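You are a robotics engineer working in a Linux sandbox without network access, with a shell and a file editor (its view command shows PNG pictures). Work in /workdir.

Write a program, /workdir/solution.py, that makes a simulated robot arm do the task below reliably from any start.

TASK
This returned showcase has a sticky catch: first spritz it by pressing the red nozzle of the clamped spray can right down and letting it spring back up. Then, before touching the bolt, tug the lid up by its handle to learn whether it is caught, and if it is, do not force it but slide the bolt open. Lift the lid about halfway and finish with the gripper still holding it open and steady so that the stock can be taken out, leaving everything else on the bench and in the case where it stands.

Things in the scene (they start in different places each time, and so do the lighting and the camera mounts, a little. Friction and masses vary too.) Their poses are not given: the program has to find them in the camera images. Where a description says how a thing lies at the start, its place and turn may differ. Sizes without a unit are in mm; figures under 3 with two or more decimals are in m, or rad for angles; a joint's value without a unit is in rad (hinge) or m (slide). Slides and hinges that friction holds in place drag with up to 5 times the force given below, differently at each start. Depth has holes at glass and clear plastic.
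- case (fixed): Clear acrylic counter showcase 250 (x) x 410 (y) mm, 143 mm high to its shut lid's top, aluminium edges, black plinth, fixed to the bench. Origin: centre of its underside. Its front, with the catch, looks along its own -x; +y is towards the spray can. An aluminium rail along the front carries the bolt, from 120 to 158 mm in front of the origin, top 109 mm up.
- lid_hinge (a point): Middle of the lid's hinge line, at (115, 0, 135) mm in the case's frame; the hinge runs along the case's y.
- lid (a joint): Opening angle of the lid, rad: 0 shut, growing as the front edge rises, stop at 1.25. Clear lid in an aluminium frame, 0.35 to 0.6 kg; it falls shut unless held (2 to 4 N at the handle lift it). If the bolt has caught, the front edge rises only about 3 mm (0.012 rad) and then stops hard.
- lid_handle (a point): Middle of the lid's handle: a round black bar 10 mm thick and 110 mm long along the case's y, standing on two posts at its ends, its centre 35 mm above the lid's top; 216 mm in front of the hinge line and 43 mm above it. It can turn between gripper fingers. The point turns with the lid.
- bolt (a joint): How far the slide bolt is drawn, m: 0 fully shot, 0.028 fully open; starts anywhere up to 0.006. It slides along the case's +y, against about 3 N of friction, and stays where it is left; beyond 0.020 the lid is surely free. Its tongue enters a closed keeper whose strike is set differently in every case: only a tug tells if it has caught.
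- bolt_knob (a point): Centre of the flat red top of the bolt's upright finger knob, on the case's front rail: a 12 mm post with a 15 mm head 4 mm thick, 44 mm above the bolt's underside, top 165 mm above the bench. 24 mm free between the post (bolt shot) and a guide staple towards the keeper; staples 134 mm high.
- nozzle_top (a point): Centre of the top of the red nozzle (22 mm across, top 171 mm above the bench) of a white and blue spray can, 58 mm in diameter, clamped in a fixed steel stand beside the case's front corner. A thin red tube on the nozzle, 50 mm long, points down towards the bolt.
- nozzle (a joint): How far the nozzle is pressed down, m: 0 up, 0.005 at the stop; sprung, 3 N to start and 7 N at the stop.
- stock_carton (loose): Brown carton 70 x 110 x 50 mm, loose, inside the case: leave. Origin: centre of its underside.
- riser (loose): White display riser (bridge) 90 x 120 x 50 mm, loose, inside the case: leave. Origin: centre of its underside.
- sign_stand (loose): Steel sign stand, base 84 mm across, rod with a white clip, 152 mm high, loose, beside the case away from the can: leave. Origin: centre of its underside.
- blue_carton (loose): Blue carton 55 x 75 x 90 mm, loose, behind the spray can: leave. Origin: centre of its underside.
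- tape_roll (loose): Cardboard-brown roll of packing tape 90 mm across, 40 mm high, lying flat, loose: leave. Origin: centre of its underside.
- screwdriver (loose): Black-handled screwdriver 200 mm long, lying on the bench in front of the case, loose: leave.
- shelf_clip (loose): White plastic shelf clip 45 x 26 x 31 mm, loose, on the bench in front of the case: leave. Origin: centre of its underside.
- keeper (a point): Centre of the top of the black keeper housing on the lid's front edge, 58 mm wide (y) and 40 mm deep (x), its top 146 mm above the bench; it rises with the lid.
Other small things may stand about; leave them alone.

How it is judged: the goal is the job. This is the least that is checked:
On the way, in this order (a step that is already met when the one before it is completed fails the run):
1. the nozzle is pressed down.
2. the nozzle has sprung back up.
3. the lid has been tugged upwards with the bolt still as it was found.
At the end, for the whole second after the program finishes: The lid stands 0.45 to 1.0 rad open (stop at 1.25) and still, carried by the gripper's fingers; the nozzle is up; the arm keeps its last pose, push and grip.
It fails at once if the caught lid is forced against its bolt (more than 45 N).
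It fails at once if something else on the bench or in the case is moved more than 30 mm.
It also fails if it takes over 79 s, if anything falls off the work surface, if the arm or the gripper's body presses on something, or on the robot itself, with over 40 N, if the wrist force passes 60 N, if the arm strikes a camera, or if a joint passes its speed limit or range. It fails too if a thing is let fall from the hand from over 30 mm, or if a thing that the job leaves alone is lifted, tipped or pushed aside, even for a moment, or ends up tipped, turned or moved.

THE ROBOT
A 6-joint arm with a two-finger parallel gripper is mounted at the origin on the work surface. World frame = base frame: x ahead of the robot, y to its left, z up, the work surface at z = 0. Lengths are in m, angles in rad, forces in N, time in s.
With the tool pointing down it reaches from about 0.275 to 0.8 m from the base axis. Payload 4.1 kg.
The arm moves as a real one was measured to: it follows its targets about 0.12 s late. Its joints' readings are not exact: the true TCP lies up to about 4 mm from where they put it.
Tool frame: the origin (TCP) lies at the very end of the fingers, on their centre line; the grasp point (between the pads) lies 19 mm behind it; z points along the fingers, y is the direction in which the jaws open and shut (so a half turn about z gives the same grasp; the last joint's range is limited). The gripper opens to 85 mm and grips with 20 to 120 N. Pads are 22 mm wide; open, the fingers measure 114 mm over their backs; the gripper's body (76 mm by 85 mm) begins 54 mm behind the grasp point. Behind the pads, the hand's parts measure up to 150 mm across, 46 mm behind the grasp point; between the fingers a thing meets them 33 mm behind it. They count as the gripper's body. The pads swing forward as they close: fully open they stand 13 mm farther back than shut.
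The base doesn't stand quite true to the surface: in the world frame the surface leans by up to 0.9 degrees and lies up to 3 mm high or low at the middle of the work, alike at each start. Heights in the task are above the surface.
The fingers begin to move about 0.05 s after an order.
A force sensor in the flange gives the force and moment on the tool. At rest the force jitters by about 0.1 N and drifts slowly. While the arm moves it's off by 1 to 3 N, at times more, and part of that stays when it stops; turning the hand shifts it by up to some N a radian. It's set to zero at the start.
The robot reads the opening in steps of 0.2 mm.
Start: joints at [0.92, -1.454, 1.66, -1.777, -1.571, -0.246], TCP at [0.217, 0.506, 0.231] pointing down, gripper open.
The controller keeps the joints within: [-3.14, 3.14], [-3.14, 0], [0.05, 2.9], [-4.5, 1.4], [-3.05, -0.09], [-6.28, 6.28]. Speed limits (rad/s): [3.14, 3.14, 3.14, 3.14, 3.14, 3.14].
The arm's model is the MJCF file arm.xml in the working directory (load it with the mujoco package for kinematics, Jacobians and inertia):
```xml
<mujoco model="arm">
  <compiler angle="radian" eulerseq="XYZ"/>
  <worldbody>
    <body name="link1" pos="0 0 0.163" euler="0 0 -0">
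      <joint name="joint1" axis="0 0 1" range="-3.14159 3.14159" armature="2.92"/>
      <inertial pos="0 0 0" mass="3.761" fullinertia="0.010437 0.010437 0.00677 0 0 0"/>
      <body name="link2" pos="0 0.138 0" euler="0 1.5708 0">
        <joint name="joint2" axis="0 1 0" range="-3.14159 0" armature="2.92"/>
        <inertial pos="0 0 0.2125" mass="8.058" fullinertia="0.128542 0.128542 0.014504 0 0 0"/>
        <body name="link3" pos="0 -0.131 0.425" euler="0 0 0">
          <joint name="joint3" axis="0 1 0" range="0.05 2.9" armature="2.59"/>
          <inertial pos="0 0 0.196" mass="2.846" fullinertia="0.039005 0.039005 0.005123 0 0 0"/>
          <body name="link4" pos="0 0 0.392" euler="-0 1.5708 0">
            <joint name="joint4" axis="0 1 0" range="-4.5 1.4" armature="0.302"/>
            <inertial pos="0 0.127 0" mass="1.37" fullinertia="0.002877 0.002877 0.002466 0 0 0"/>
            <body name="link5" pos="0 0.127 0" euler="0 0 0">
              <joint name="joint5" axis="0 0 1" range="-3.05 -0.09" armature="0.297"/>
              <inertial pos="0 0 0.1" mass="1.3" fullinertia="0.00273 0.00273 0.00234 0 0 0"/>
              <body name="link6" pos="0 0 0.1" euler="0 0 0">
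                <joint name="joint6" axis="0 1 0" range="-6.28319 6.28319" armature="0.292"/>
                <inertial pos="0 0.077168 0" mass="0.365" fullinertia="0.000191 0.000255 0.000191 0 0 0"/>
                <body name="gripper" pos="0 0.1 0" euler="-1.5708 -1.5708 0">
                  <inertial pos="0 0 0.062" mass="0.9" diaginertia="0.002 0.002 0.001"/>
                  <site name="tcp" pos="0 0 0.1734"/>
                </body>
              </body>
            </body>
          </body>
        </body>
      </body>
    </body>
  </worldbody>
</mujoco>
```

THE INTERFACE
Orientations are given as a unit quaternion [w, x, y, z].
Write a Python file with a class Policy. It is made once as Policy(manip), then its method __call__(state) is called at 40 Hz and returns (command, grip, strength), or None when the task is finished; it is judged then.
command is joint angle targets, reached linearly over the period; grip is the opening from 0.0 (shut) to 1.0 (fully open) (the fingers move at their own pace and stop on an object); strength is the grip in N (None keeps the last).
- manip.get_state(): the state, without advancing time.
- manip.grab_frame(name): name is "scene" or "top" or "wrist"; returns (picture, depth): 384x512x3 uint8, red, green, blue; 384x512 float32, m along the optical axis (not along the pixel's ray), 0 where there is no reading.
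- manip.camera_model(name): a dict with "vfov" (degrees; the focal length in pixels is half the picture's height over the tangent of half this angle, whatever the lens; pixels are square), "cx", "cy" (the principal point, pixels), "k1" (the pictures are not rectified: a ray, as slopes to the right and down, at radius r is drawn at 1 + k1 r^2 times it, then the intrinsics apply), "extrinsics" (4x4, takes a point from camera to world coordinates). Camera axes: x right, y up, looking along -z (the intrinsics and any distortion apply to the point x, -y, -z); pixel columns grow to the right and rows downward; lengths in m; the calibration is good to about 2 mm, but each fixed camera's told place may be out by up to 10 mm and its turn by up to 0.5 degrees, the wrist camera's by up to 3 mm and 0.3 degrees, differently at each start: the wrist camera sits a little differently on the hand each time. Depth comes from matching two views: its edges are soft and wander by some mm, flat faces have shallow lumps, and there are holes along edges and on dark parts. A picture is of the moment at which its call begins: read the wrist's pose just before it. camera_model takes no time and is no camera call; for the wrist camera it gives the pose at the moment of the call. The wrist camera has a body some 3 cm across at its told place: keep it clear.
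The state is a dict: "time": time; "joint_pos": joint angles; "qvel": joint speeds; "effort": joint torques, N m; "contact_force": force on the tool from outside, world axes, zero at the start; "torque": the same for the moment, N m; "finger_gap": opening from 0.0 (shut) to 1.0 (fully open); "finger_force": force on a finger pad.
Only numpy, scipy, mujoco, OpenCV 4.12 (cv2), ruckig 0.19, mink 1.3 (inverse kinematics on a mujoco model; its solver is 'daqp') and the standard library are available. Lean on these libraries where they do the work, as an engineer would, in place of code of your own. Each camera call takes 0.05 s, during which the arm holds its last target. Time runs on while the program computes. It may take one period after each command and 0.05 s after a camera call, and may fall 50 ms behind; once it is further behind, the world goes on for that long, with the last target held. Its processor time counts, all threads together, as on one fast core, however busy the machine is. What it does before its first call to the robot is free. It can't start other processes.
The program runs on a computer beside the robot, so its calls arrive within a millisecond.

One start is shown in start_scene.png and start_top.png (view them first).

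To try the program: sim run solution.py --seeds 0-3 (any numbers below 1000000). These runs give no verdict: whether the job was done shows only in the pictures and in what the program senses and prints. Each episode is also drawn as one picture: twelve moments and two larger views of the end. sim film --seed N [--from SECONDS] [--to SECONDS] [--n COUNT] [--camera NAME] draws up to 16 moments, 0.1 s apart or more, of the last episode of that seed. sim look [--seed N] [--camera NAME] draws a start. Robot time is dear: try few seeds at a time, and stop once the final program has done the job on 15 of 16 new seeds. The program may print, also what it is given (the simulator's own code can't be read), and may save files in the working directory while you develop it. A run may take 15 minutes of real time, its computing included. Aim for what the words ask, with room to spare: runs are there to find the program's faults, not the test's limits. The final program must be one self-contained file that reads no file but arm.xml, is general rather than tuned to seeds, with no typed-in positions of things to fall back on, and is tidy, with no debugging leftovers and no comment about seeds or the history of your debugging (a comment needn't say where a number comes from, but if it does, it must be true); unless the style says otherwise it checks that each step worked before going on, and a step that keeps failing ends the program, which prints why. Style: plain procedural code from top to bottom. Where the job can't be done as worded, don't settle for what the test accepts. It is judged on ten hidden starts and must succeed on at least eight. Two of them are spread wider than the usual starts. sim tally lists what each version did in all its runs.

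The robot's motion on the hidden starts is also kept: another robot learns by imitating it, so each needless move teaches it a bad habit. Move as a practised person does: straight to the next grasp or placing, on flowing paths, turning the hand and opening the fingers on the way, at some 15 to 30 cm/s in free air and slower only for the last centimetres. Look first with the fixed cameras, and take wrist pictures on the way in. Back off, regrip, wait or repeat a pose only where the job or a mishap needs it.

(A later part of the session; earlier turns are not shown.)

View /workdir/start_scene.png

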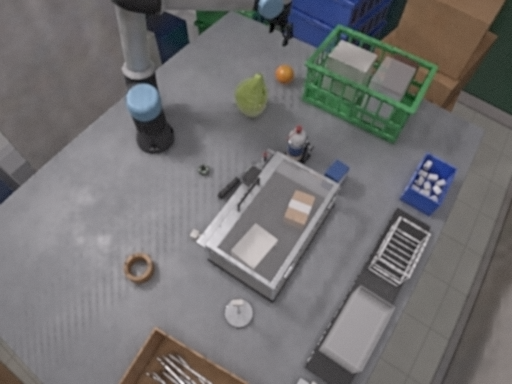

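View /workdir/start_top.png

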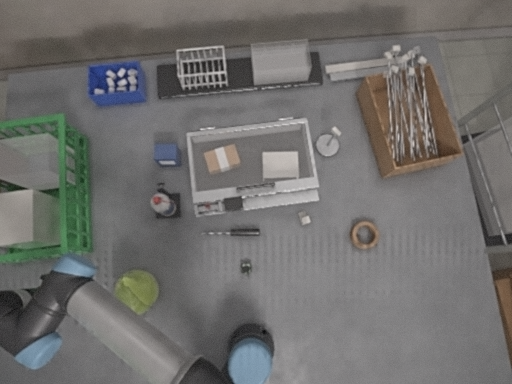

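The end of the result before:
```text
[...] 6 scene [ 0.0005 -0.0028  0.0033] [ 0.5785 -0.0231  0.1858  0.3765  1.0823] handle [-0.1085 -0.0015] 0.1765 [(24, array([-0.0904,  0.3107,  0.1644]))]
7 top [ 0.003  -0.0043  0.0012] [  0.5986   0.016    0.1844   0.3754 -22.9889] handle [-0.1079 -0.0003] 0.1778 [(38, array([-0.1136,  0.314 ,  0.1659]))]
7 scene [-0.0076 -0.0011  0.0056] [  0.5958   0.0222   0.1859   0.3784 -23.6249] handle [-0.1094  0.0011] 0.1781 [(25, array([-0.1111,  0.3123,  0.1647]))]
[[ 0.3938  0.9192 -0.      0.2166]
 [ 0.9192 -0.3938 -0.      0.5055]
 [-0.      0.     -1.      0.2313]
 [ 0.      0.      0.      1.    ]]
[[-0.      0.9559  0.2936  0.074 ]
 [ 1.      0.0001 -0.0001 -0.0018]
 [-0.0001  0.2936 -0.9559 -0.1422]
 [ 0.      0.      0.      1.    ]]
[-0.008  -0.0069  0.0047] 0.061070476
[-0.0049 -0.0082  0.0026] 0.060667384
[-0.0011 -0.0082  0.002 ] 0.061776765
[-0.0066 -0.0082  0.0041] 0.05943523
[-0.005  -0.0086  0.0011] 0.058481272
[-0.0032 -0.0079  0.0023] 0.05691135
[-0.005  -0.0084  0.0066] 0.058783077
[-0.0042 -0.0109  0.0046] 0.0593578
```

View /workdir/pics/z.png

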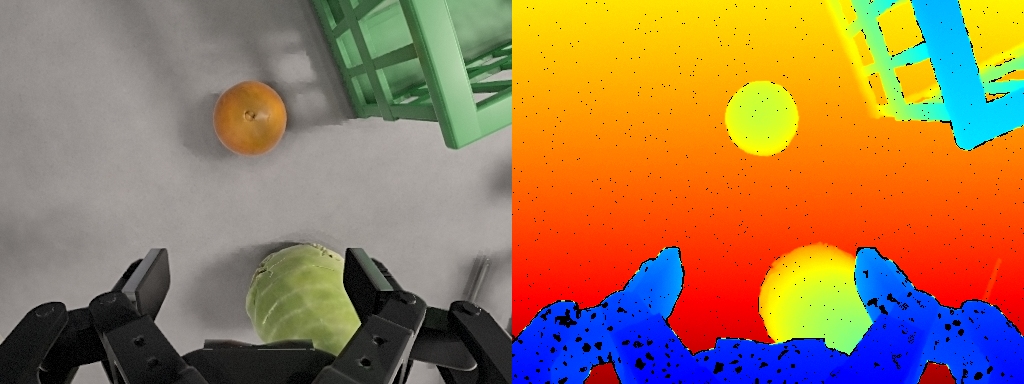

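```bash
cd /workdir; cat > solution.py <<'E'
"""Spritz the showcase's catch, tug the lid, draw the bolt if it has caught, hold the lid half open.

The hand points down throughout, with its jaws across the handle and its camera on the can's side.
Functions that move the robot are generators yielding one command per period; `job` is the story.
"""
from types import SimpleNamespace

import cv2
import mink
import mujoco
import numpy as np
from ruckig import InputParameter, OutputParameter, Result, Ruckig, Synchronization

DT = 0.025
UP = np.array([0.0, 0.0, 1.0])
JAW_SPAN = 0.085

# The case, in its own frame (m).
PANE_SIZE = np.array([0.185, 0.376])
PANE_CENTRE = np.array([0.006, 0.0, 0.143])
HINGE = np.array([0.115, 0.0, 0.135])
HANDLE = np.array([-0.101, 0.0, 0.178])
HANDLE_THICKNESS = 0.010
KNOB = np.array([-0.139, 0.155, 0.165])
NOZZLE_HEIGHT = 0.171


class StepFailed(Exception):
    pass


def connect(manip):
    model = mujoco.MjModel.from_xml_path("arm.xml")
    bot = SimpleNamespace(manip=manip, grip=1.0, strength=40.0, ik=mink.Configuration(model),
                          fk=mink.Configuration(model), task=mink.FrameTask("tcp", "site", 1.0, 1.0),
                          limits=[mink.ConfigurationLimit(model)], vel=np.zeros(4), acc=np.zeros(4))
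    bot.state = manip.get_state()
    bot.ik.update(bot.state["joint_pos"])
    pose = bot.ik.get_transform_frame_to_world("tcp", "site").as_matrix()
    bot.pos, bot.yaw = pose[:3, 3], np.arctan2(pose[1, 0], pose[0, 0])
    bot.heading = bot.yaw
    return bot


def tcp(bot):
    bot.fk.update(bot.state["joint_pos"])
    return bot.fk.get_transform_frame_to_world("tcp", "site").translation()


def command(bot):
    rotation = mink.SO3.from_z_radians(bot.yaw) @ mink.SO3.from_x_radians(np.pi)
    bot.task.set_target(mink.SE3.from_rotation_and_translation(rotation, bot.pos))
    for _ in range(2):
        bot.ik.integrate_inplace(mink.solve_ik(bot.ik, [bot.task], DT, "daqp", 1e-6, limits=bot.limits), DT)
    return bot.ik.q, bot.grip, bot.strength


def step(bot, velocity):
    bot.pos = bot.pos + velocity * DT
    bot.vel, bot.acc = np.append(velocity, 0.0), np.zeros(4)
    return command(bot)


def move(bot, goal, speed=0.28, blend=0.0, end_velocity=(0.0, 0.0, 0.0)):
    otg, inp, out = Ruckig(4, DT), InputParameter(4), OutputParameter(4)
    way = np.abs(goal - bot.pos) + 1e-9
    inp.current_position = [*bot.pos, bot.yaw]
    inp.current_velocity, inp.current_acceleration = bot.vel, bot.acc
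    inp.target_position, inp.target_velocity = [*goal, bot.heading], [*end_velocity, 0.0]
    inp.max_velocity = [speed * way.max() / np.linalg.norm(way)] * 3 + [1.0]
    inp.max_acceleration = [0.7] * 3 + [3.0]
    inp.max_jerk = [5.0] * 3 + [20.0]
    inp.synchronization = Synchronization.Phase
    result = Result.Working
    while result == Result.Working and np.linalg.norm(goal - bot.pos) > blend:
        result = otg.update(inp, out)
        out.pass_to_input(inp)
        bot.pos, bot.yaw = np.array(out.new_position[:3]), out.new_position[3]
        bot.vel, bot.acc = np.array(out.new_velocity), np.array(out.new_acceleration)
        yield command(bot)


def look(bot, name):
    cam = bot.manip.camera_model(name)
    picture, depth = bot.manip.grab_frame(name)
    rows, cols = depth.shape
    focal = rows / 2 / np.tan(np.radians(cam["vfov"]) / 2)
    right = ((np.arange(cols) - cam["cx"]) / focal).astype(np.float32)[None, :]
    down = ((np.arange(rows) - cam["cy"]) / focal).astype(np.float32)[:, None]
    bend = np.float32(cam["k1"]) * (right ** 2 + down ** 2)
    scale = np.ones_like(bend)
    for _ in range(4):
        scale = 1 / (1 + bend * scale ** 2)
    pose = np.asarray(cam["extrinsics"], np.float32)
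    rays = cv2.transform(cv2.merge([right * scale, -down * scale, -np.ones_like(scale)]), pose[:3, :3])
    points = pose[:3, 3] + rays * np.where(depth > 0, depth, np.nan)[..., None]
    return SimpleNamespace(picture=picture, depth=depth, eye=pose[:3, 3], rays=rays, points=points)


def blobs(mask, least):
    count, labels, stats, _ = cv2.connectedComponentsWithStats(mask.astype(np.uint8), connectivity=4)
    areas = stats[:, cv2.CC_STAT_AREA]
    return [labels == k for k in sorted(range(1, count), key=lambda k: -areas[k]) if areas[k] >= least]


def is_red(picture):
    hue, saturation, value = cv2.split(cv2.cvtColor(picture, cv2.COLOR_RGB2HSV))
    return ((hue < 8) | (hue > 168)) & (saturation > 70) & (value > 50)


def find_bench(view):
    points = view.points[::6, ::6].reshape(-1, 3).astype(float)
    points = points[(np.abs(points[:, 2]) < 0.04) & (np.hypot(points[:, 0], points[:, 1]) < 0.9)]
    terms = np.c_[points[:, :2], np.ones(len(points))]
    inliers = np.ones(len(points), bool)
    for tolerance in (0.02, 0.01, 0.006, 0.005):
        fit = np.linalg.lstsq(terms[inliers], points[inliers, 2], rcond=None)[0]
        inliers = np.abs(terms @ fit - points[:, 2]) < tolerance
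    normal = np.array([-fit[0], -fit[1], 1.0])
    return normal / np.linalg.norm(normal), fit[2]


def find_case(view):
    normal, level = find_bench(view)
    holes = cv2.morphologyEx((view.depth == 0).astype(np.uint8), cv2.MORPH_OPEN, np.ones((3, 3)))
    for hole in blobs(holes, 2000):
        rays = view.rays[hole]
        pane = view.eye + rays * ((level + PANE_CENTRE[2] - view.eye @ normal) / (rays @ normal))[:, None]
        centre, size, degrees = cv2.minAreaRect(pane[:, :2].astype(np.float32))
        if np.abs(np.sort(size) - PANE_SIZE).max() > 0.015:
            continue
        yaw = np.radians(degrees + 90 * (size[0] > size[1]))
        for sign in (1, -1):
            y_axis = sign * np.cross(normal, [np.cos(yaw), np.sin(yaw), 0.0])
            axes = np.array([np.cross(y_axis, normal), y_axis, normal])
            origin = np.array([*centre, pane[:, 2].mean()]) - PANE_CENTRE @ axes
            offsets = (view.points[::2, ::2] - origin) @ axes.T - HANDLE
            if (np.abs(offsets) < [0.02, 0.06, 0.015]).all(-1).sum() >= 10:
                return origin, axes
    return None


def find_can(view, origin, axes):
    red = is_red(view.picture) & (np.abs(view.points[..., 2] - origin[2] - NOZZLE_HEIGHT) < 0.018)
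    for blob in blobs(red, 4):
        x, y, _ = axes @ (np.median(view.points[blob], axis=0) - origin)
        if abs(x) < 0.3 and 0.225 < y < 0.5:
            return origin + np.array([x, y, NOZZLE_HEIGHT]) @ axes
    return None


def find_red_top(view, guess, width):
    points = view.points[is_red(view.picture)]
    points = points[(np.abs(points - guess) < [0.035, 0.035, 0.015]).all(-1)]
    if len(points) < 60:
        return None
    top = points[np.abs(points[:, 2] - np.percentile(points[:, 2], 75)) < 0.002]
    return np.median(top, axis=0).astype(float)


def find_handle(view, guess, axes):
    offsets = (view.points[np.abs(view.points[..., 2] - guess[2]) < 0.015] - guess) @ axes.T
    bar = offsets[(np.abs(offsets[:, :2]) < [0.02, 0.05]).all(-1)]
    if len(bar) < 100:
        return None
    crest = np.percentile(bar[:, 2], 80)
    across = np.median(bar[bar[:, 2] > crest - 0.003, 0])
    return guess + np.array([across, 0.0, crest - HANDLE_THICKNESS / 2]) @ axes


def job(bot):
    view = look(bot, "top")
    origin, axes = find_case(view)
    rough = find_can(view, origin, axes)
    bot.heading = np.arctan2(axes[1, 1], axes[1, 0])
    bot.grip = 0.0
    yield from move(bot, rough + 0.075 * UP, blend=0.07)
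    nozzle = find_red_top(look(bot, "wrist"), rough, 0.022)
    print('origin', origin, axes[0], 'nozzle', nozzle, nozzle - rough)
    yield from move(bot, nozzle + 0.012 * UP, end_velocity=-0.02 * UP)
    zero = bot.state["contact_force"]
    for _ in range(120):
        f = (bot.state["contact_force"] - zero)[2]
        if f > 12: break
        yield step(bot, -UP * (0.02 if f < 2 else 0.005))
    for _ in range(30):
        yield step(bot, UP * 0.012)
    handle = origin + HANDLE @ axes + nozzle - rough
    knob = origin + KNOB @ axes + nozzle - rough
    yield from move(bot, nozzle + 0.06 * UP, blend=0.04)
    bot.grip = 0.55
    yield from move(bot, handle + 0.06 * UP, blend=0.07)
    view = look(bot, "wrist")
    h, k = find_handle(view, handle, axes), find_red_top(view, knob, 0.015)
    print('handle', axes @ (h - handle), 'knob', axes @ (k - knob))
    yield from move(bot, h + 0.015 * UP, end_velocity=-0.06 * UP)
    yield from move(bot, h - 0.016 * UP, speed=0.07)
    for _ in range(4):
        yield step(bot, 0 * UP)
    zero = bot.state["contact_force"]
    bot.grip = 0.0
    for _ in range(40):
        f = bot.state["contact_force"] - zero
        yield step(bot, axes[0] * (f @ axes[0]) * 0.0002)
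    z0 = bot.pos[2]
    for _ in range(120):
        f = (bot.state["contact_force"] - zero)[2]
        if f > 12 or bot.pos[2] - z0 > 0.015: break
        yield step(bot, UP * 0.006)
    print('tug', f, bot.pos[2] - z0)
    for _ in range(10):
        yield step(bot, 0 * UP)


class Policy:
    def __init__(self, manip):
        self.bot = connect(manip)
        self.commands = job(self.bot)

    def __call__(self, state):
        self.bot.state = state
        try:
            return next(self.commands, None)
        except StepFailed as reason:
            print(f"Stopped: {reason}")
            return None
E
cat > hook.py <<'E'

import pickle as _pk
np.set_printoptions(precision=4,suppress=True,linewidth=160)
_P=Policy
class _M:
    def __init__(s,m): s.m=m; s.fr=[]
    def get_state(s): return s.m.get_state()
    def camera_model(s,n): s.c=s.m.camera_model(n); return s.c
    def grab_frame(s,n):
        r=s.m.grab_frame(n); s.fr.append((n,s.c)+tuple(r)); return r
class Policy:
    def __init__(s,m): s.m=_M(m); s.p=_P(s.m); s.log=[]
    def __call__(s,st):
        try: r=s.p(st)
        except Exception:
            import traceback; print(traceback.format_exc()); r=None
        g=s.p.commands; names=[]
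        while g is not None and g.gi_frame is not None: names.append('%s:%d'%(g.__name__,g.gi_frame.f_lineno)); g=g.gi_yieldfrom
        s.log.append((st,s.p.bot.pos.copy(),tcp(s.p.bot).copy(),'/'.join(names)))
        if r is None:
            fn='data/run_%d.pkl'%int(abs(s.m.fr[0][1]['extrinsics'][0,3])*1e8)
            _pk.dump((s.log,s.m.fr),open(fn,'wb')); print('LOG',fn)
        return r
E
cat > go.sh <<'E'
#!/bin/bash
cd /workdir; cat ${2:-solution.py} hook.py > dev.py; sim run dev.py --seeds $1 | tee out.txt | grep -v LOG
awk '/^seed/{s=$2;sub(":","",s)} /LOG/{system("mv "$2" data/r"s".pkl")}' out.txt
E
cat > tr.py <<'E'
import pickle,sys,numpy as np,solution as S
from types import SimpleNamespace as N
def view(fr): return S.look(N(manip=N(camera_model=lambda n:fr[1],grab_frame=lambda n:fr[2:])),fr[0])
def load(s):
    log,fr=pickle.load(open(f'data/r{s}.pkl','rb'));return (log,fr)+tuple(S.find_case(view(fr[0])))
if __name__=='__main__':
  log,fr,o,A=load(sys.argv[1]);a,b,k=float(sys.argv[2]),float(sys.argv[3]),int(sys.argv[4])
  f=lambda v:' '.join('%6.1f'%x for x in v)
  for st,c,p,n in log[::k]:
    if a<=st['time']<=b: print('%5.2f'%st['time'],f(A@(c-o)*1e3),'|',f(A@(p-o)*1e3),'|',f(A@st['contact_force']),'| %4.1f %3.0f'%(st['finger_gap']*85,st['finger_force']),n[-32:])
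E
chmod +x go.sh; ./go.sh 0-1; python tr.py 0 0 20 2
```

```text
seed 0: stopped at 9.70 s: the force at the wrist passed 60 N (9.7 s)
  peaks (forces smoothed over 0.04 s; joint_speed as a share of its limit): {'wrist_N': 60.22, 'joint_speed': 0.19}
  printed:
    origin [ 0.5985 -0.0899  0.0046] [ 0.9607 -0.2774 -0.0039] nozzle [0.592  0.2391 0.1692] [-0.0063  0.002  -0.0058]
    handle [ 0.0024 -0.      0.0012] knob [ 0.0013 -0.0056  0.0009]
seed 1: stopped at 9.53 s: the force at the wrist passed 60 N (9.53 s)
  peaks (forces smoothed over 0.04 s; joint_speed as a share of its limit): {'wrist_N': 60.52, 'joint_speed': 0.17}
  printed:
    origin [ 0.6094 -0.0428 -0.0058] [ 0.947  -0.321  -0.0067] nozzle [0.6119 0.2652 0.1678] [ 0.006  -0.0142  0.0012]
    handle [-0.0021  0.      0.0026] knob [-0.0021 -0.0051  0.0012]
seed 0 drawn, picture: /workdir/pics/film_10_0.png
seed 1 drawn, picture: /workdir/pics/film_10_1.png
2 run
Traceback (most recent call last):
  File "/workdir/tr.py", line 7, in <module>
    log,fr,o,A=load(sys.argv[1]);a,b,k=float(sys.argv[2]),float(sys.argv[3]),int(sys.argv[4])
               ~~~~^^^^^^^^^^^^^
  File "/workdir/tr.py", line 5, in load
    log,fr=pickle.load(open(f'data/r{s}.pkl','rb'));return (log,fr)+tuple(S.find_case(view(fr[0])))
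                       ~~~~^^^^^^^^^^^^^^^^^^^^^^^
FileNotFoundError: [Errno 2] No such file or directory: 'data/r0.pkl'
```

View /workdir/pics/film_10_0.png

```bash
cd /workdir; sim film --seed 0 --from 1 --to 9.7 --n 16 --camera wrist
```

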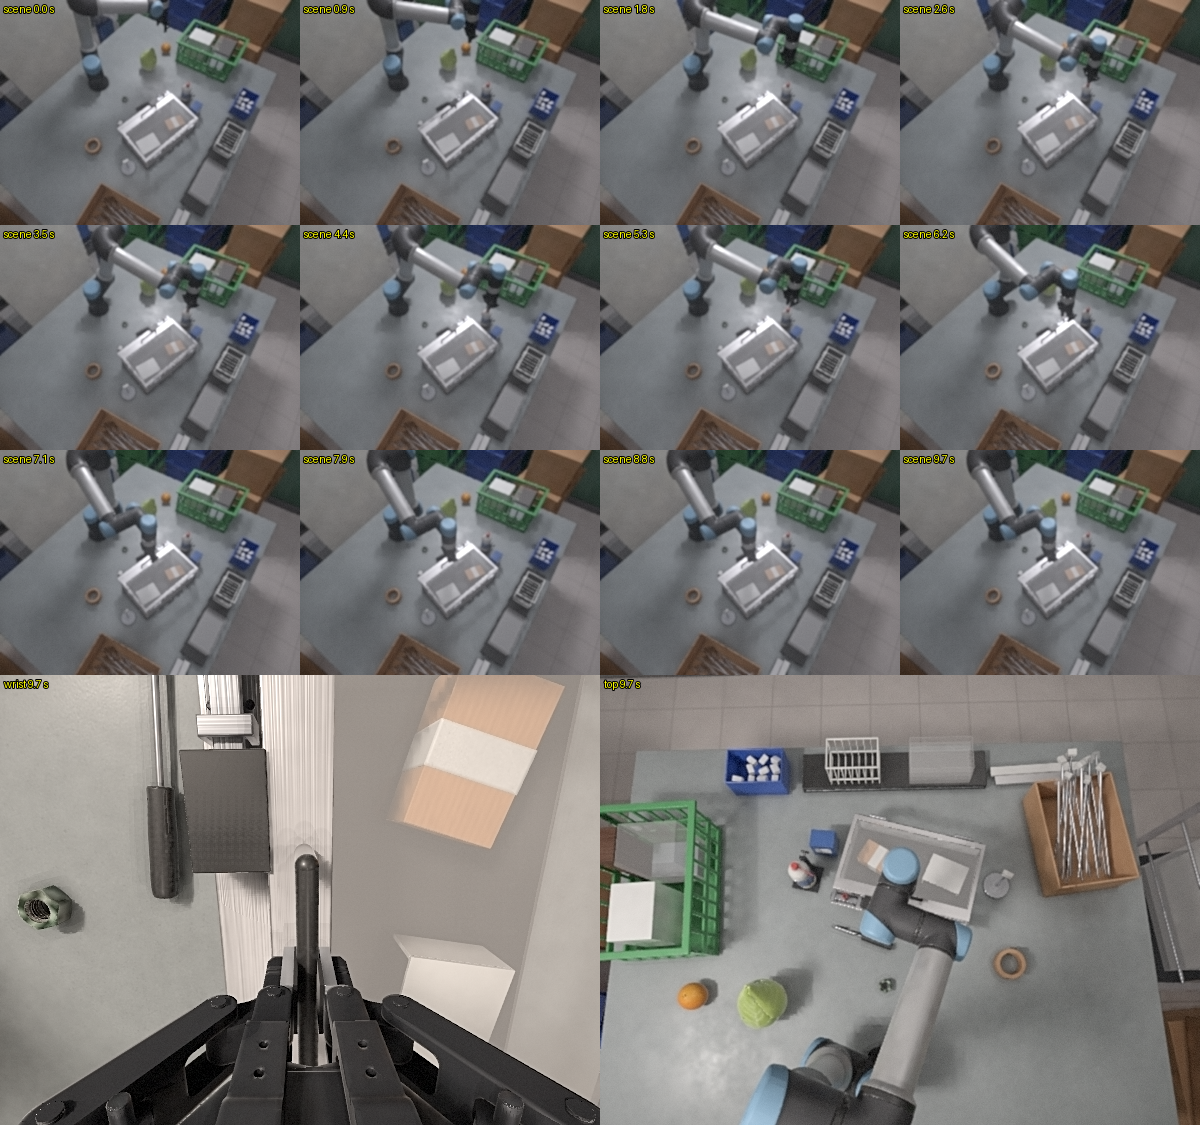

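```text
picture: /workdir/pics/part_0_0.png
```

```bash
cd /workdir; python - <<'E'
s=open('hook.py').read()
s=s.replace("if r is None:\n","if r is None or (np.linalg.norm(st['contact_force'])>40 and not (r:=None)):\n")
open('hook.py','w').write(s)
s=open('solution.py').read()
s=s.replace("for _ in range(120):\n        f = (bot.state[\"contact_force\"] - zero)[2]\n        if f > 12 or","for _ in range(200):\n        f = (bot.state[\"contact_force\"] - zero)[2]\n        if f > 9 or").replace("UP * 0.006","UP * 0.002")
open('solution.py','w').write(s)
E
./go.sh 0; python tr.py 0 0 3.2 6;python tr.py 0 3.2 5.4 1; python tr.py 0 5.4 7.6 6;python tr.py 0 7.6 20 1
```

```text
seed 0: ran (9.2 s)
  peaks (forces smoothed over 0.04 s; joint_speed as a share of its limit): {'wrist_N': 30.89, 'joint_speed': 0.19}
  printed:
    origin [ 0.5985 -0.0899  0.0046] [ 0.9607 -0.2774 -0.0039] nozzle [0.592  0.2391 0.1692] [-0.0063  0.002  -0.0058]
    handle [ 0.0024 -0.      0.0012] knob [ 0.0013 -0.0056  0.0009]
seed 0 drawn, picture: /workdir/pics/film_11_0.png
1 run
 0.00 -533.0  465.4  226.0 | -533.0  465.4  226.0 |    0.0    0.0    0.0 | 85.1   0 job:177/move:80
 0.20 -527.9  463.6  226.3 | -532.6  465.2  226.1 |   -1.2    0.1   -0.4 | 72.9   0 job:177/move:80
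 0.35 -506.0  456.1  227.3 | -525.2  462.7  226.4 |   -1.8    1.9    0.6 | 51.4   0 job:177/move:80
 0.50 -469.1  443.4  228.9 | -501.6  454.7  227.5 |   -1.4    0.4    0.2 | 28.1   0 job:177/move:80
 0.65 -429.4  429.7  230.7 | -465.1  442.3  229.1 |   -1.6    1.4    0.1 |  4.6   0 job:177/move:80
 0.80 -389.8  416.0  232.5 | -425.6  428.7  230.9 |   -1.6    0.3   -0.6 |  0.0   0 job:177/move:80
 0.95 -350.1  402.4  234.3 | -386.0  415.1  232.7 |   -1.2   -1.0   -0.8 |  0.0   0 job:177/move:80
 1.10 -310.4  388.7  236.1 | -346.3  401.4  234.5 |   -0.9    0.2   -0.6 |  0.0   0 job:177/move:80
 1.25 -270.7  375.0  237.9 | -306.7  387.7  236.3 |   -1.4   -0.0   -0.0 |  0.0   0 job:177/move:80
 1.40 -231.1  361.4  239.7 | -267.0  374.1  238.1 |   -1.6    1.7   -0.7 |  0.0   0 job:177/move:80
 1.55 -191.4  347.7  241.5 | -227.3  360.4  239.9 |   -1.6    0.8    0.0 |  0.0   0 job:177/move:80
 1.70 -151.7  334.0  243.3 | -187.7  346.7  241.7 |   -1.4    0.0   -0.3 |  0.0   0 job:177/move:80
 1.90 -116.0  322.4  242.2 | -145.3  332.0  243.5 |   -1.6    0.2    0.0 |  0.0   0 job:180/move:80
 2.05  -97.1  319.6  227.7 | -114.5  322.7  240.6 |    0.5   -0.3    0.8 |  0.0   0 job:180/move:80
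 2.20  -94.1  318.3  203.0 |  -97.5  319.7  224.6 |   -1.6   -0.4    0.8 |  0.0   0 job:180/move:80
 2.35  -96.6  315.6  183.5 |  -94.8  317.9  200.8 |   -0.6   -0.2   -0.4 |  0.0   0 job:180/move:80
 2.50  -98.2  313.7  177.3 |  -97.0  315.3  183.5 |   -1.4   -0.3   -0.6 |  0.0   0 job:180/move:80
 2.65  -98.2  313.7  174.3 |  -98.1  313.9  177.3 |   -0.6    0.1   -0.0 |  0.0   0 job:185
 2.80  -98.1  313.7  171.3 |  -98.2  313.7  174.0 |   -0.8   -0.0   -0.1 |  0.0   0 job:185
 2.95  -98.1  313.7  168.3 |  -98.1  313.7  171.0 |   -0.9    0.2    0.5 |  0.0   0 job:185
 3.10  -98.1  313.7  165.3 |  -98.1  313.7  168.0 |   -0.8    0.5    0.3 |  0.0   0 job:185
 3.20  -98.1  313.8  163.3 |  -98.1  313.8  166.0 |   -1.3   -0.5    0.3 |  0.0   0 job:185
 3.23  -98.1  313.8  162.8 |  -98.1  313.7  165.5 |   -0.9   -0.6    0.6 |  0.0   0 job:185
 3.25  -98.1  313.8  162.7 |  -98.1  313.7  165.0 |   -1.2   -0.4    1.9 |  0.0   1 job:185
 3.27  -98.1  313.8  162.5 |  -98.1  313.8  164.6 |   -2.4   -0.6    3.8 |  0.0   2 job:185
 3.30  -98.1  313.8  162.4 |  -98.1  313.8  164.2 |   -2.6   -1.0    3.6 |  0.0   2 job:185
 3.33  -98.1  313.8  162.3 |  -98.1  313.8  163.8 |   -2.4   -1.2    3.9 |  0.0   2 job:185
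 3.35  -98.1  313.8  162.2 |  -98.1  313.8  163.5 |   -2.7   -1.4    4.6 |  0.0   2 job:185
 3.38  -98.1  313.8  162.0 |  -98.1  313.8  163.3 |   -3.1   -1.6    4.4 |  0.0   2 job:185
 3.40  -98.1  313.8  161.9 |  -98.1  313.8  163.1 |   -3.1   -1.4    4.8 |  0.0   2 job:185
 3.42  -98.1  313.8  161.8 |  -98.1  313.8  162.9 |   -3.1   -1.5    4.7 |  0.0   2 job:185
 3.45  -98.1  313.8  161.7 |  -98.1  313.8  162.8 |   -3.4   -1.4    4.9 |  0.0   2 job:185
 3.48  -98.1  313.8  161.5 |  -98.1  313.8  162.6 |   -3.4   -1.3    5.2 |  0.0   2 job:185
 3.50  -98.1  313.8  161.4 |  -98.1  313.8  162.5 |   -3.5   -1.1    5.2 |  0.0   2 job:185
 3.52  -98.1  313.8  161.3 |  -98.1  313.8  162.4 |   -3.4   -1.2    5.0 |  0.0   2 job:185
 3.55  -98.1  313.8  161.2 |  -98.1  313.8  162.2 |   -3.5   -1.5    5.4 |  0.0   3 job:185
 3.58  -98.1  313.8  161.0 |  -98.1  313.8  162.1 |   -3.9   -1.5    5.3 |  0.0   3 job:185
 3.60  -98.1  313.8  160.9 |  -98.1  313.8  162.0 |   -4.1   -1.5    5.2 |  0.0   3 job:185
 3.62  -98.1  313.8  160.8 |  -98.1  313.8  161.9 |   -3.8   -1.7    5.3 |  0.0   3 job:185
 3.65  -98.1  313.8  160.7 |  -98.1  313.8  161.8 |   -3.9   -1.6    5.5 |  0.0   3 job:185
 3.67  -98.1  313.8  160.5 |  -98.1  313.8  161.7 |   -3.9   -1.4    5.5 |  0.0   3 job:185
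 3.70  -98.1  313.8  160.4 |  -98.1  313.8  161.5 |   -3.9   -1.7    5.7 |  0.0   3 job:185
 3.73  -98.1  313.8  160.3 |  -98.1  313.8  161.4 |   -4.3   -2.0    5.7 |  0.0   3 job:185
 3.75  -98.1  313.8  160.2 |  -98.1  313.8  161.3 |   -3.8   -1.6    5.4 |  0.0   3 job:185
 3.77  -98.1  313.8  160.0 |  -98.1  313.8  161.2 |   -3.9   -1.9    6.0 |  0.0   3 job:185
 3.80  -98.1  313.8  159.9 |  -98.1  313.8  161.1 |   -3.9   -1.9    6.1 |  0.0   3 job:185
 3.83  -98.1  313.8  159.8 |  -98.1  313.8  160.9 |   -4.1   -2.1    6.2 |  0.0   3 job:185
 3.85  -98.1  313.8  159.7 |  -98.1  313.8  160.8 |   -4.1   -2.1    6.4 |  0.0   3 job:185
 3.88  -98.1  313.8  159.5 |  -98.1  313.8  160.7 |   -3.9   -2.1    6.4 |  0.0   3 job:185
 3.90  -98.1  313.8  159.4 |  -98.1  313.8  160.6 |   -3.9   -2.4    6.3 |  0.0   3 job:185
 3.92  -98.1  313.8  159.3 |  -98.1  313.8  160.5 |   -4.4   -2.0    6.5 |  0.0   3 job:185
 3.95  -98.1  313.8  159.2 |  -98.1  313.8  160.4 |   -4.3   -1.9    6.7 |  0.0   3 job:185
 3.98  -98.1  313.8  159.0 |  -98.1  313.8  160.3 |   -4.1   -2.2    7.0 |  0.0   3 job:185
 4.00  -98.1  313.8  158.9 |  -98.1  313.8  160.1 |   -4.9   -1.9    6.8 |  0.0   3 job:185
 4.03  -98.1  313.8  158.8 |  -98.1  313.8  160.0 |   -4.6   -1.9    7.1 |  0.0   3 job:185
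 4.05  -98.1  313.8  158.7 |  -98.1  313.8  159.9 |   -4.8   -2.2    8.1 |  0.0   4 job:185
 4.08  -98.1  313.8  158.5 |  -98.0  313.8  159.8 |   -5.8   -2.6   10.6 |  0.0   5 job:185
 4.10  -98.1  313.8  158.8 |  -98.0  313.8  159.8 |   -6.3   -3.2   11.7 |  0.0   6 job:187
 4.12  -98.1  313.8  159.1 |  -98.0  313.8  159.8 |   -6.7   -3.4   12.9 |  0.0   6 job:187
 4.15  -98.1  313.8  159.4 |  -98.0  313.8  159.8 |   -7.4   -3.2   13.5 |  0.0   7 job:187
 4.17  -98.1  313.8  159.7 |  -98.0  313.8  159.8 |   -6.8   -3.2   12.3 |  0.0   6 job:187
 4.20  -98.1  313.8  160.0 |  -98.0  313.8  159.8 |   -6.0   -2.8   10.5 |  0.0   5 job:187
 4.22  -98.1  313.8  160.3 |  -98.1  313.8  159.9 |   -4.8   -2.5    7.9 |  0.0   4 job:187
 4.25  -98.1  313.8  160.6 |  -98.1  313.8  160.0 |   -4.3   -2.0    7.1 |  0.0   3 job:187
 4.28  -98.1  313.8  160.9 |  -98.1  313.8  160.1 |   -4.1   -1.9    7.0 |  0.0   3 job:187
 4.30  -98.1  313.8  161.2 |  -98.1  313.8  160.3 |   -4.1   -1.9    6.6 |  0.0   3 job:187
 4.33  -98.1  313.8  161.5 |  -98.1  313.8  160.5 |   -4.6   -2.0    5.9 |  0.0   3 job:187
 4.35  -98.1  313.8  161.8 |  -98.1  313.8  160.8 |   -4.2   -2.4    5.8 |  0.0   3 job:187
 4.38  -98.1  313.8  162.1 |  -98.1  313.8  161.0 |   -4.3   -1.9    5.7 |  0.0   3 job:187
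 4.40  -98.1  313.8  162.4 |  -98.1  313.7  161.3 |   -4.6   -1.9    5.6 |  0.0   3 job:187
 4.42  -98.1  313.8  162.7 |  -98.1  313.8  161.6 |   -4.2   -1.7    5.2 |  0.0   3 job:187
 4.45  -98.1  313.8  163.0 |  -98.1  313.8  161.9 |   -3.7   -1.5    4.7 |  0.0   3 job:187
 4.47  -98.1  313.8  163.3 |  -98.1  313.8  162.2 |   -3.5   -1.1    4.6 |  0.0   3 job:187
 4.50  -98.1  313.8  163.6 |  -98.1  313.8  162.4 |   -3.3   -1.6    4.7 |  0.0   2 job:187
 4.53  -98.1  313.8  163.9 |  -98.1  313.8  162.7 |   -3.5   -1.2    4.5 |  0.0   2 job:187
 4.55  -98.1  313.8  164.2 |  -98.1  313.8  163.0 |   -3.2   -1.1    4.3 |  0.0   2 job:187
 4.58  -98.1  313.8  164.5 |  -98.1  313.8  163.3 |   -3.3   -1.3    3.6 |  0.0   2 job:187
 4.60  -98.1  313.7  164.8 |  -98.1  313.8  163.6 |   -3.0   -1.0    3.6 |  0.0   2 job:187
 4.62  -98.1  313.7  165.1 |  -98.1  313.8  163.8 |   -3.1   -1.6    3.3 |  0.0   2 job:187
 4.65  -98.1  313.7  165.4 |  -98.1  313.8  164.1 |   -2.9   -1.0    3.0 |  0.0   2 job:187
 4.67  -98.1  313.7  165.7 |  -98.1  313.7  164.4 |   -3.1   -1.1    2.5 |  0.0   2 job:187
 4.70  -98.1  313.7  166.0 |  -98.1  313.7  164.7 |   -3.0   -1.0    2.9 |  0.0   2 job:187
 4.72  -98.1  313.7  166.3 |  -98.1  313.7  165.0 |   -2.4   -0.8    2.4 |  0.0   1 job:187
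 4.75  -98.1  313.7  166.6 |  -98.1  313.8  165.2 |   -1.1   -0.6   -0.1 |  0.0   0 job:187
 4.78  -98.1  313.7  166.9 |  -98.1  313.8  165.5 |   -1.4   -0.6   -0.5 |  0.0   0 job:187
 4.80  -98.1  313.7  167.2 |  -98.1  313.7  165.7 |   -1.3   -0.0   -0.9 |  0.0   0 job:187
 4.83  -98.1  313.7  167.5 |  -98.1  313.8  165.9 |   -1.4   -0.1   -0.9 |  0.0   0 job:187
 4.85  -98.1  313.7  167.8 |  -98.1  313.7  166.2 |   -1.0   -0.6   -0.8 |  0.0   0 job:190/move:80
 4.88  -98.1  313.7  168.2 |  -98.1  313.7  166.5 |   -1.2   -0.4   -0.7 |  0.0   0 job:190/move:80
 4.90  -98.1  313.7  168.8 |  -98.1  313.8  166.8 |   -1.1    0.0   -0.7 |  0.0   0 job:190/move:80
 4.92  -98.1  313.7  169.6 |  -98.1  313.7  167.1 |   -1.2   -0.0   -0.8 |  0.0   0 job:190/move:80
 4.95  -98.1  313.7  170.7 |  -98.1  313.7  167.4 |   -1.1    0.3   -0.9 |  0.0   0 job:190/move:80
 4.97  -98.2  313.7  172.1 |  -98.1  313.7  167.8 |   -1.3   -0.4   -1.3 |  0.0   0 job:190/move:80
 5.00  -98.2  313.7  174.1 |  -98.2  313.7  168.3 |   -1.3   -0.2   -0.9 |  0.0   0 job:190/move:80
 5.03  -98.2  313.7  176.4 |  -98.2  313.7  168.9 |   -1.3   -0.1   -1.2 |  0.0   0 job:190/move:80
 5.05  -98.2  313.7  179.2 |  -98.2  313.7  169.8 |   -1.3   -0.3   -1.1 |  0.0   0 job:190/move:80
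 5.08  -98.2  313.7  182.4 |  -98.2  313.7  170.9 |   -0.9   -0.7   -1.7 |  0.0   0 job:190/move:80
 5.10  -98.2  313.7  185.8 |  -98.3  313.7  172.3 |   -1.9   -0.3   -2.0 |  0.0   0 job:190/move:80
 5.12  -98.2  313.7  189.5 |  -98.3  313.6  174.2 |   -2.3   -0.6   -2.0 |  0.0   0 job:192/move:80
 5.15  -98.3  313.5  193.4 |  -98.3  313.6  176.4 |   -2.5   -0.9   -2.1 |  0.0   0 job:192/move:80
 5.17  -98.5  313.2  197.3 |  -98.3  313.6  178.9 |   -1.4   -1.5   -1.7 |  0.0   0 job:192/move:80
 5.20  -98.8  312.6  201.2 |  -98.3  313.6  181.9 |   -1.0   -0.7   -2.2 |  2.5   0 job:192/move:80
 5.22  -99.4  311.6  205.0 |  -98.3  313.6  185.1 |   -0.0   -0.3   -1.1 |  5.9   0 job:192/move:80
 5.25 -100.2  310.1  208.6 |  -98.3  313.5  188.5 |   -0.8   -1.8   -0.6 |  9.5   0 job:192/move:80
 5.28 -101.1  308.2  212.0 |  -98.5  313.3  192.1 |   -0.9   -0.4   -1.2 | 13.3   0 job:192/move:80
 5.30 -102.0  305.8  215.0 |  -98.7  312.8  195.8 |   -0.1    0.6   -1.3 | 16.9   0 job:192/move:80
 5.33 -102.9  302.9  217.7 |  -99.0  312.1  199.4 |   -1.2    0.7   -1.5 | 20.7   0 job:192/move:80
 5.35 -103.7  299.6  219.9 |  -99.5  311.1  203.1 |   -0.7    1.0    0.9 | 24.5   0 job:192/move:80
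 5.38 -104.4  295.9  221.7 | -100.2  309.6  206.6 |   -1.2    1.3   -0.1 | 28.1   0 job:192/move:80
 5.40 -105.0  291.8  223.0 | -100.9  307.8  209.9 |   -1.9    1.3   -1.3 | 31.9   0 job:192/move:80
 5.50 -106.1  271.1  225.2 | -103.8  296.3  219.8 |   -2.0    0.3    0.3 | 46.0   0 job:192/move:80
 5.65 -105.3  231.5  226.1 | -105.6  266.6  225.0 |   -2.2    0.7    0.8 | 46.8   0 job:192/move:80
 5.80 -104.1  190.7  226.9 | -104.8  227.5  226.2 |   -0.8    0.3    0.1 | 46.8   0 job:192/move:80
 5.95 -102.9  149.9  227.7 | -103.7  186.8  227.1 |    0.2    0.7    0.6 | 46.8   0 job:192/move:80
 6.10 -101.7  109.1  228.6 | -102.5  146.0  227.9 |   -1.1    1.3    0.7 | 46.8   0 job:192/move:80
 6.25 -100.5   68.3  229.4 | -101.3  105.2  228.7 |   -2.1   -0.2    0.3 | 46.8   0 job:192/move:80
 6.45  -98.8   31.7  227.5 | -100.1   61.7  229.5 |   -1.7    1.4   -0.2 | 46.8   0 job:196/move:80
 6.60  -99.9    9.0  213.2 |  -98.6   29.9  225.7 |   -1.2   -1.3    0.5 | 46.8   0 job:196/move:80
 6.75 -104.4    0.9  195.8 | -100.3    9.0  211.1 |   -0.7   -0.7    0.6 | 46.8   0 job:196/move:80
 6.90 -105.3    0.1  185.8 | -104.3    1.3  195.3 |   -1.8   -0.9    1.5 | 46.8   0 job:197/move:80
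 7.05 -105.2    0.1  175.5 | -105.1    0.2  184.8 |   -1.1   -0.6    0.9 | 46.8   0 job:197/move:80
 7.20 -105.2    0.2  165.0 | -105.2    0.1  174.5 |   -1.4    0.3    0.2 | 46.8   0 job:197/move:80
 7.35 -105.2    0.2  157.7 | -105.2    0.2  164.2 |   -0.6    0.3    0.7 | 46.8   0 job:197/move:80
 7.50 -105.2    0.2  157.3 | -105.2    0.2  158.2 |   -0.9   -0.0    0.2 | 46.8   0 job:199
 7.60 -105.2    0.2  157.3 | -105.2    0.2  157.4 |   -1.0    0.2    0.2 | 46.8   0 job:204
 7.62 -105.2    0.2  157.3 | -105.2    0.2  157.4 |   -1.1    0.4   -0.3 | 46.8   0 job:204
 7.65 -105.2    0.2  157.3 | -105.2    0.2  157.3 |   -0.9    0.1    0.2 | 44.3   0 job:204
 7.67 -105.2    0.2  157.3 | -105.2    0.2  157.3 |   -1.0    0.3    0.2 | 40.9   0 job:204
 7.70 -105.2    0.2  157.3 | -105.2    0.2  157.3 |   -1.0    0.2    0.2 | 37.3   0 job:204
 7.72 -105.2    0.2  157.3 | -105.2    0.2  157.3 |   -1.1    0.1    0.1 | 33.5   0 job:204
 7.75 -105.2    0.2  157.3 | -105.2    0.2  157.3 |   -1.1    0.4   -0.1 | 29.9   0 job:204
 7.78 -105.2    0.2  157.3 | -105.2    0.2  157.3 |   -0.9    0.5    0.1 | 26.1   0 job:204
 7.80 -105.2    0.2  157.3 | -105.2    0.2  157.3 |   -0.7    0.6    0.1 | 22.3   0 job:204
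 7.83 -105.2    0.2  157.3 | -105.2    0.2  157.3 |   -1.0    0.4    0.0 | 18.6   0 job:204
 7.85 -105.2    0.2  157.3 | -105.2    0.2  157.3 |   -1.0    0.2   -0.0 | 14.8   0 job:204
 7.88 -105.3    0.2  157.3 | -105.4    0.2  157.2 |  -33.0    0.1   16.7 | 11.3  16 job:204
 7.90 -105.5    0.2  157.3 | -106.6    0.2  157.0 |  -35.5   -1.0   29.3 |  8.5  45 job:204
```

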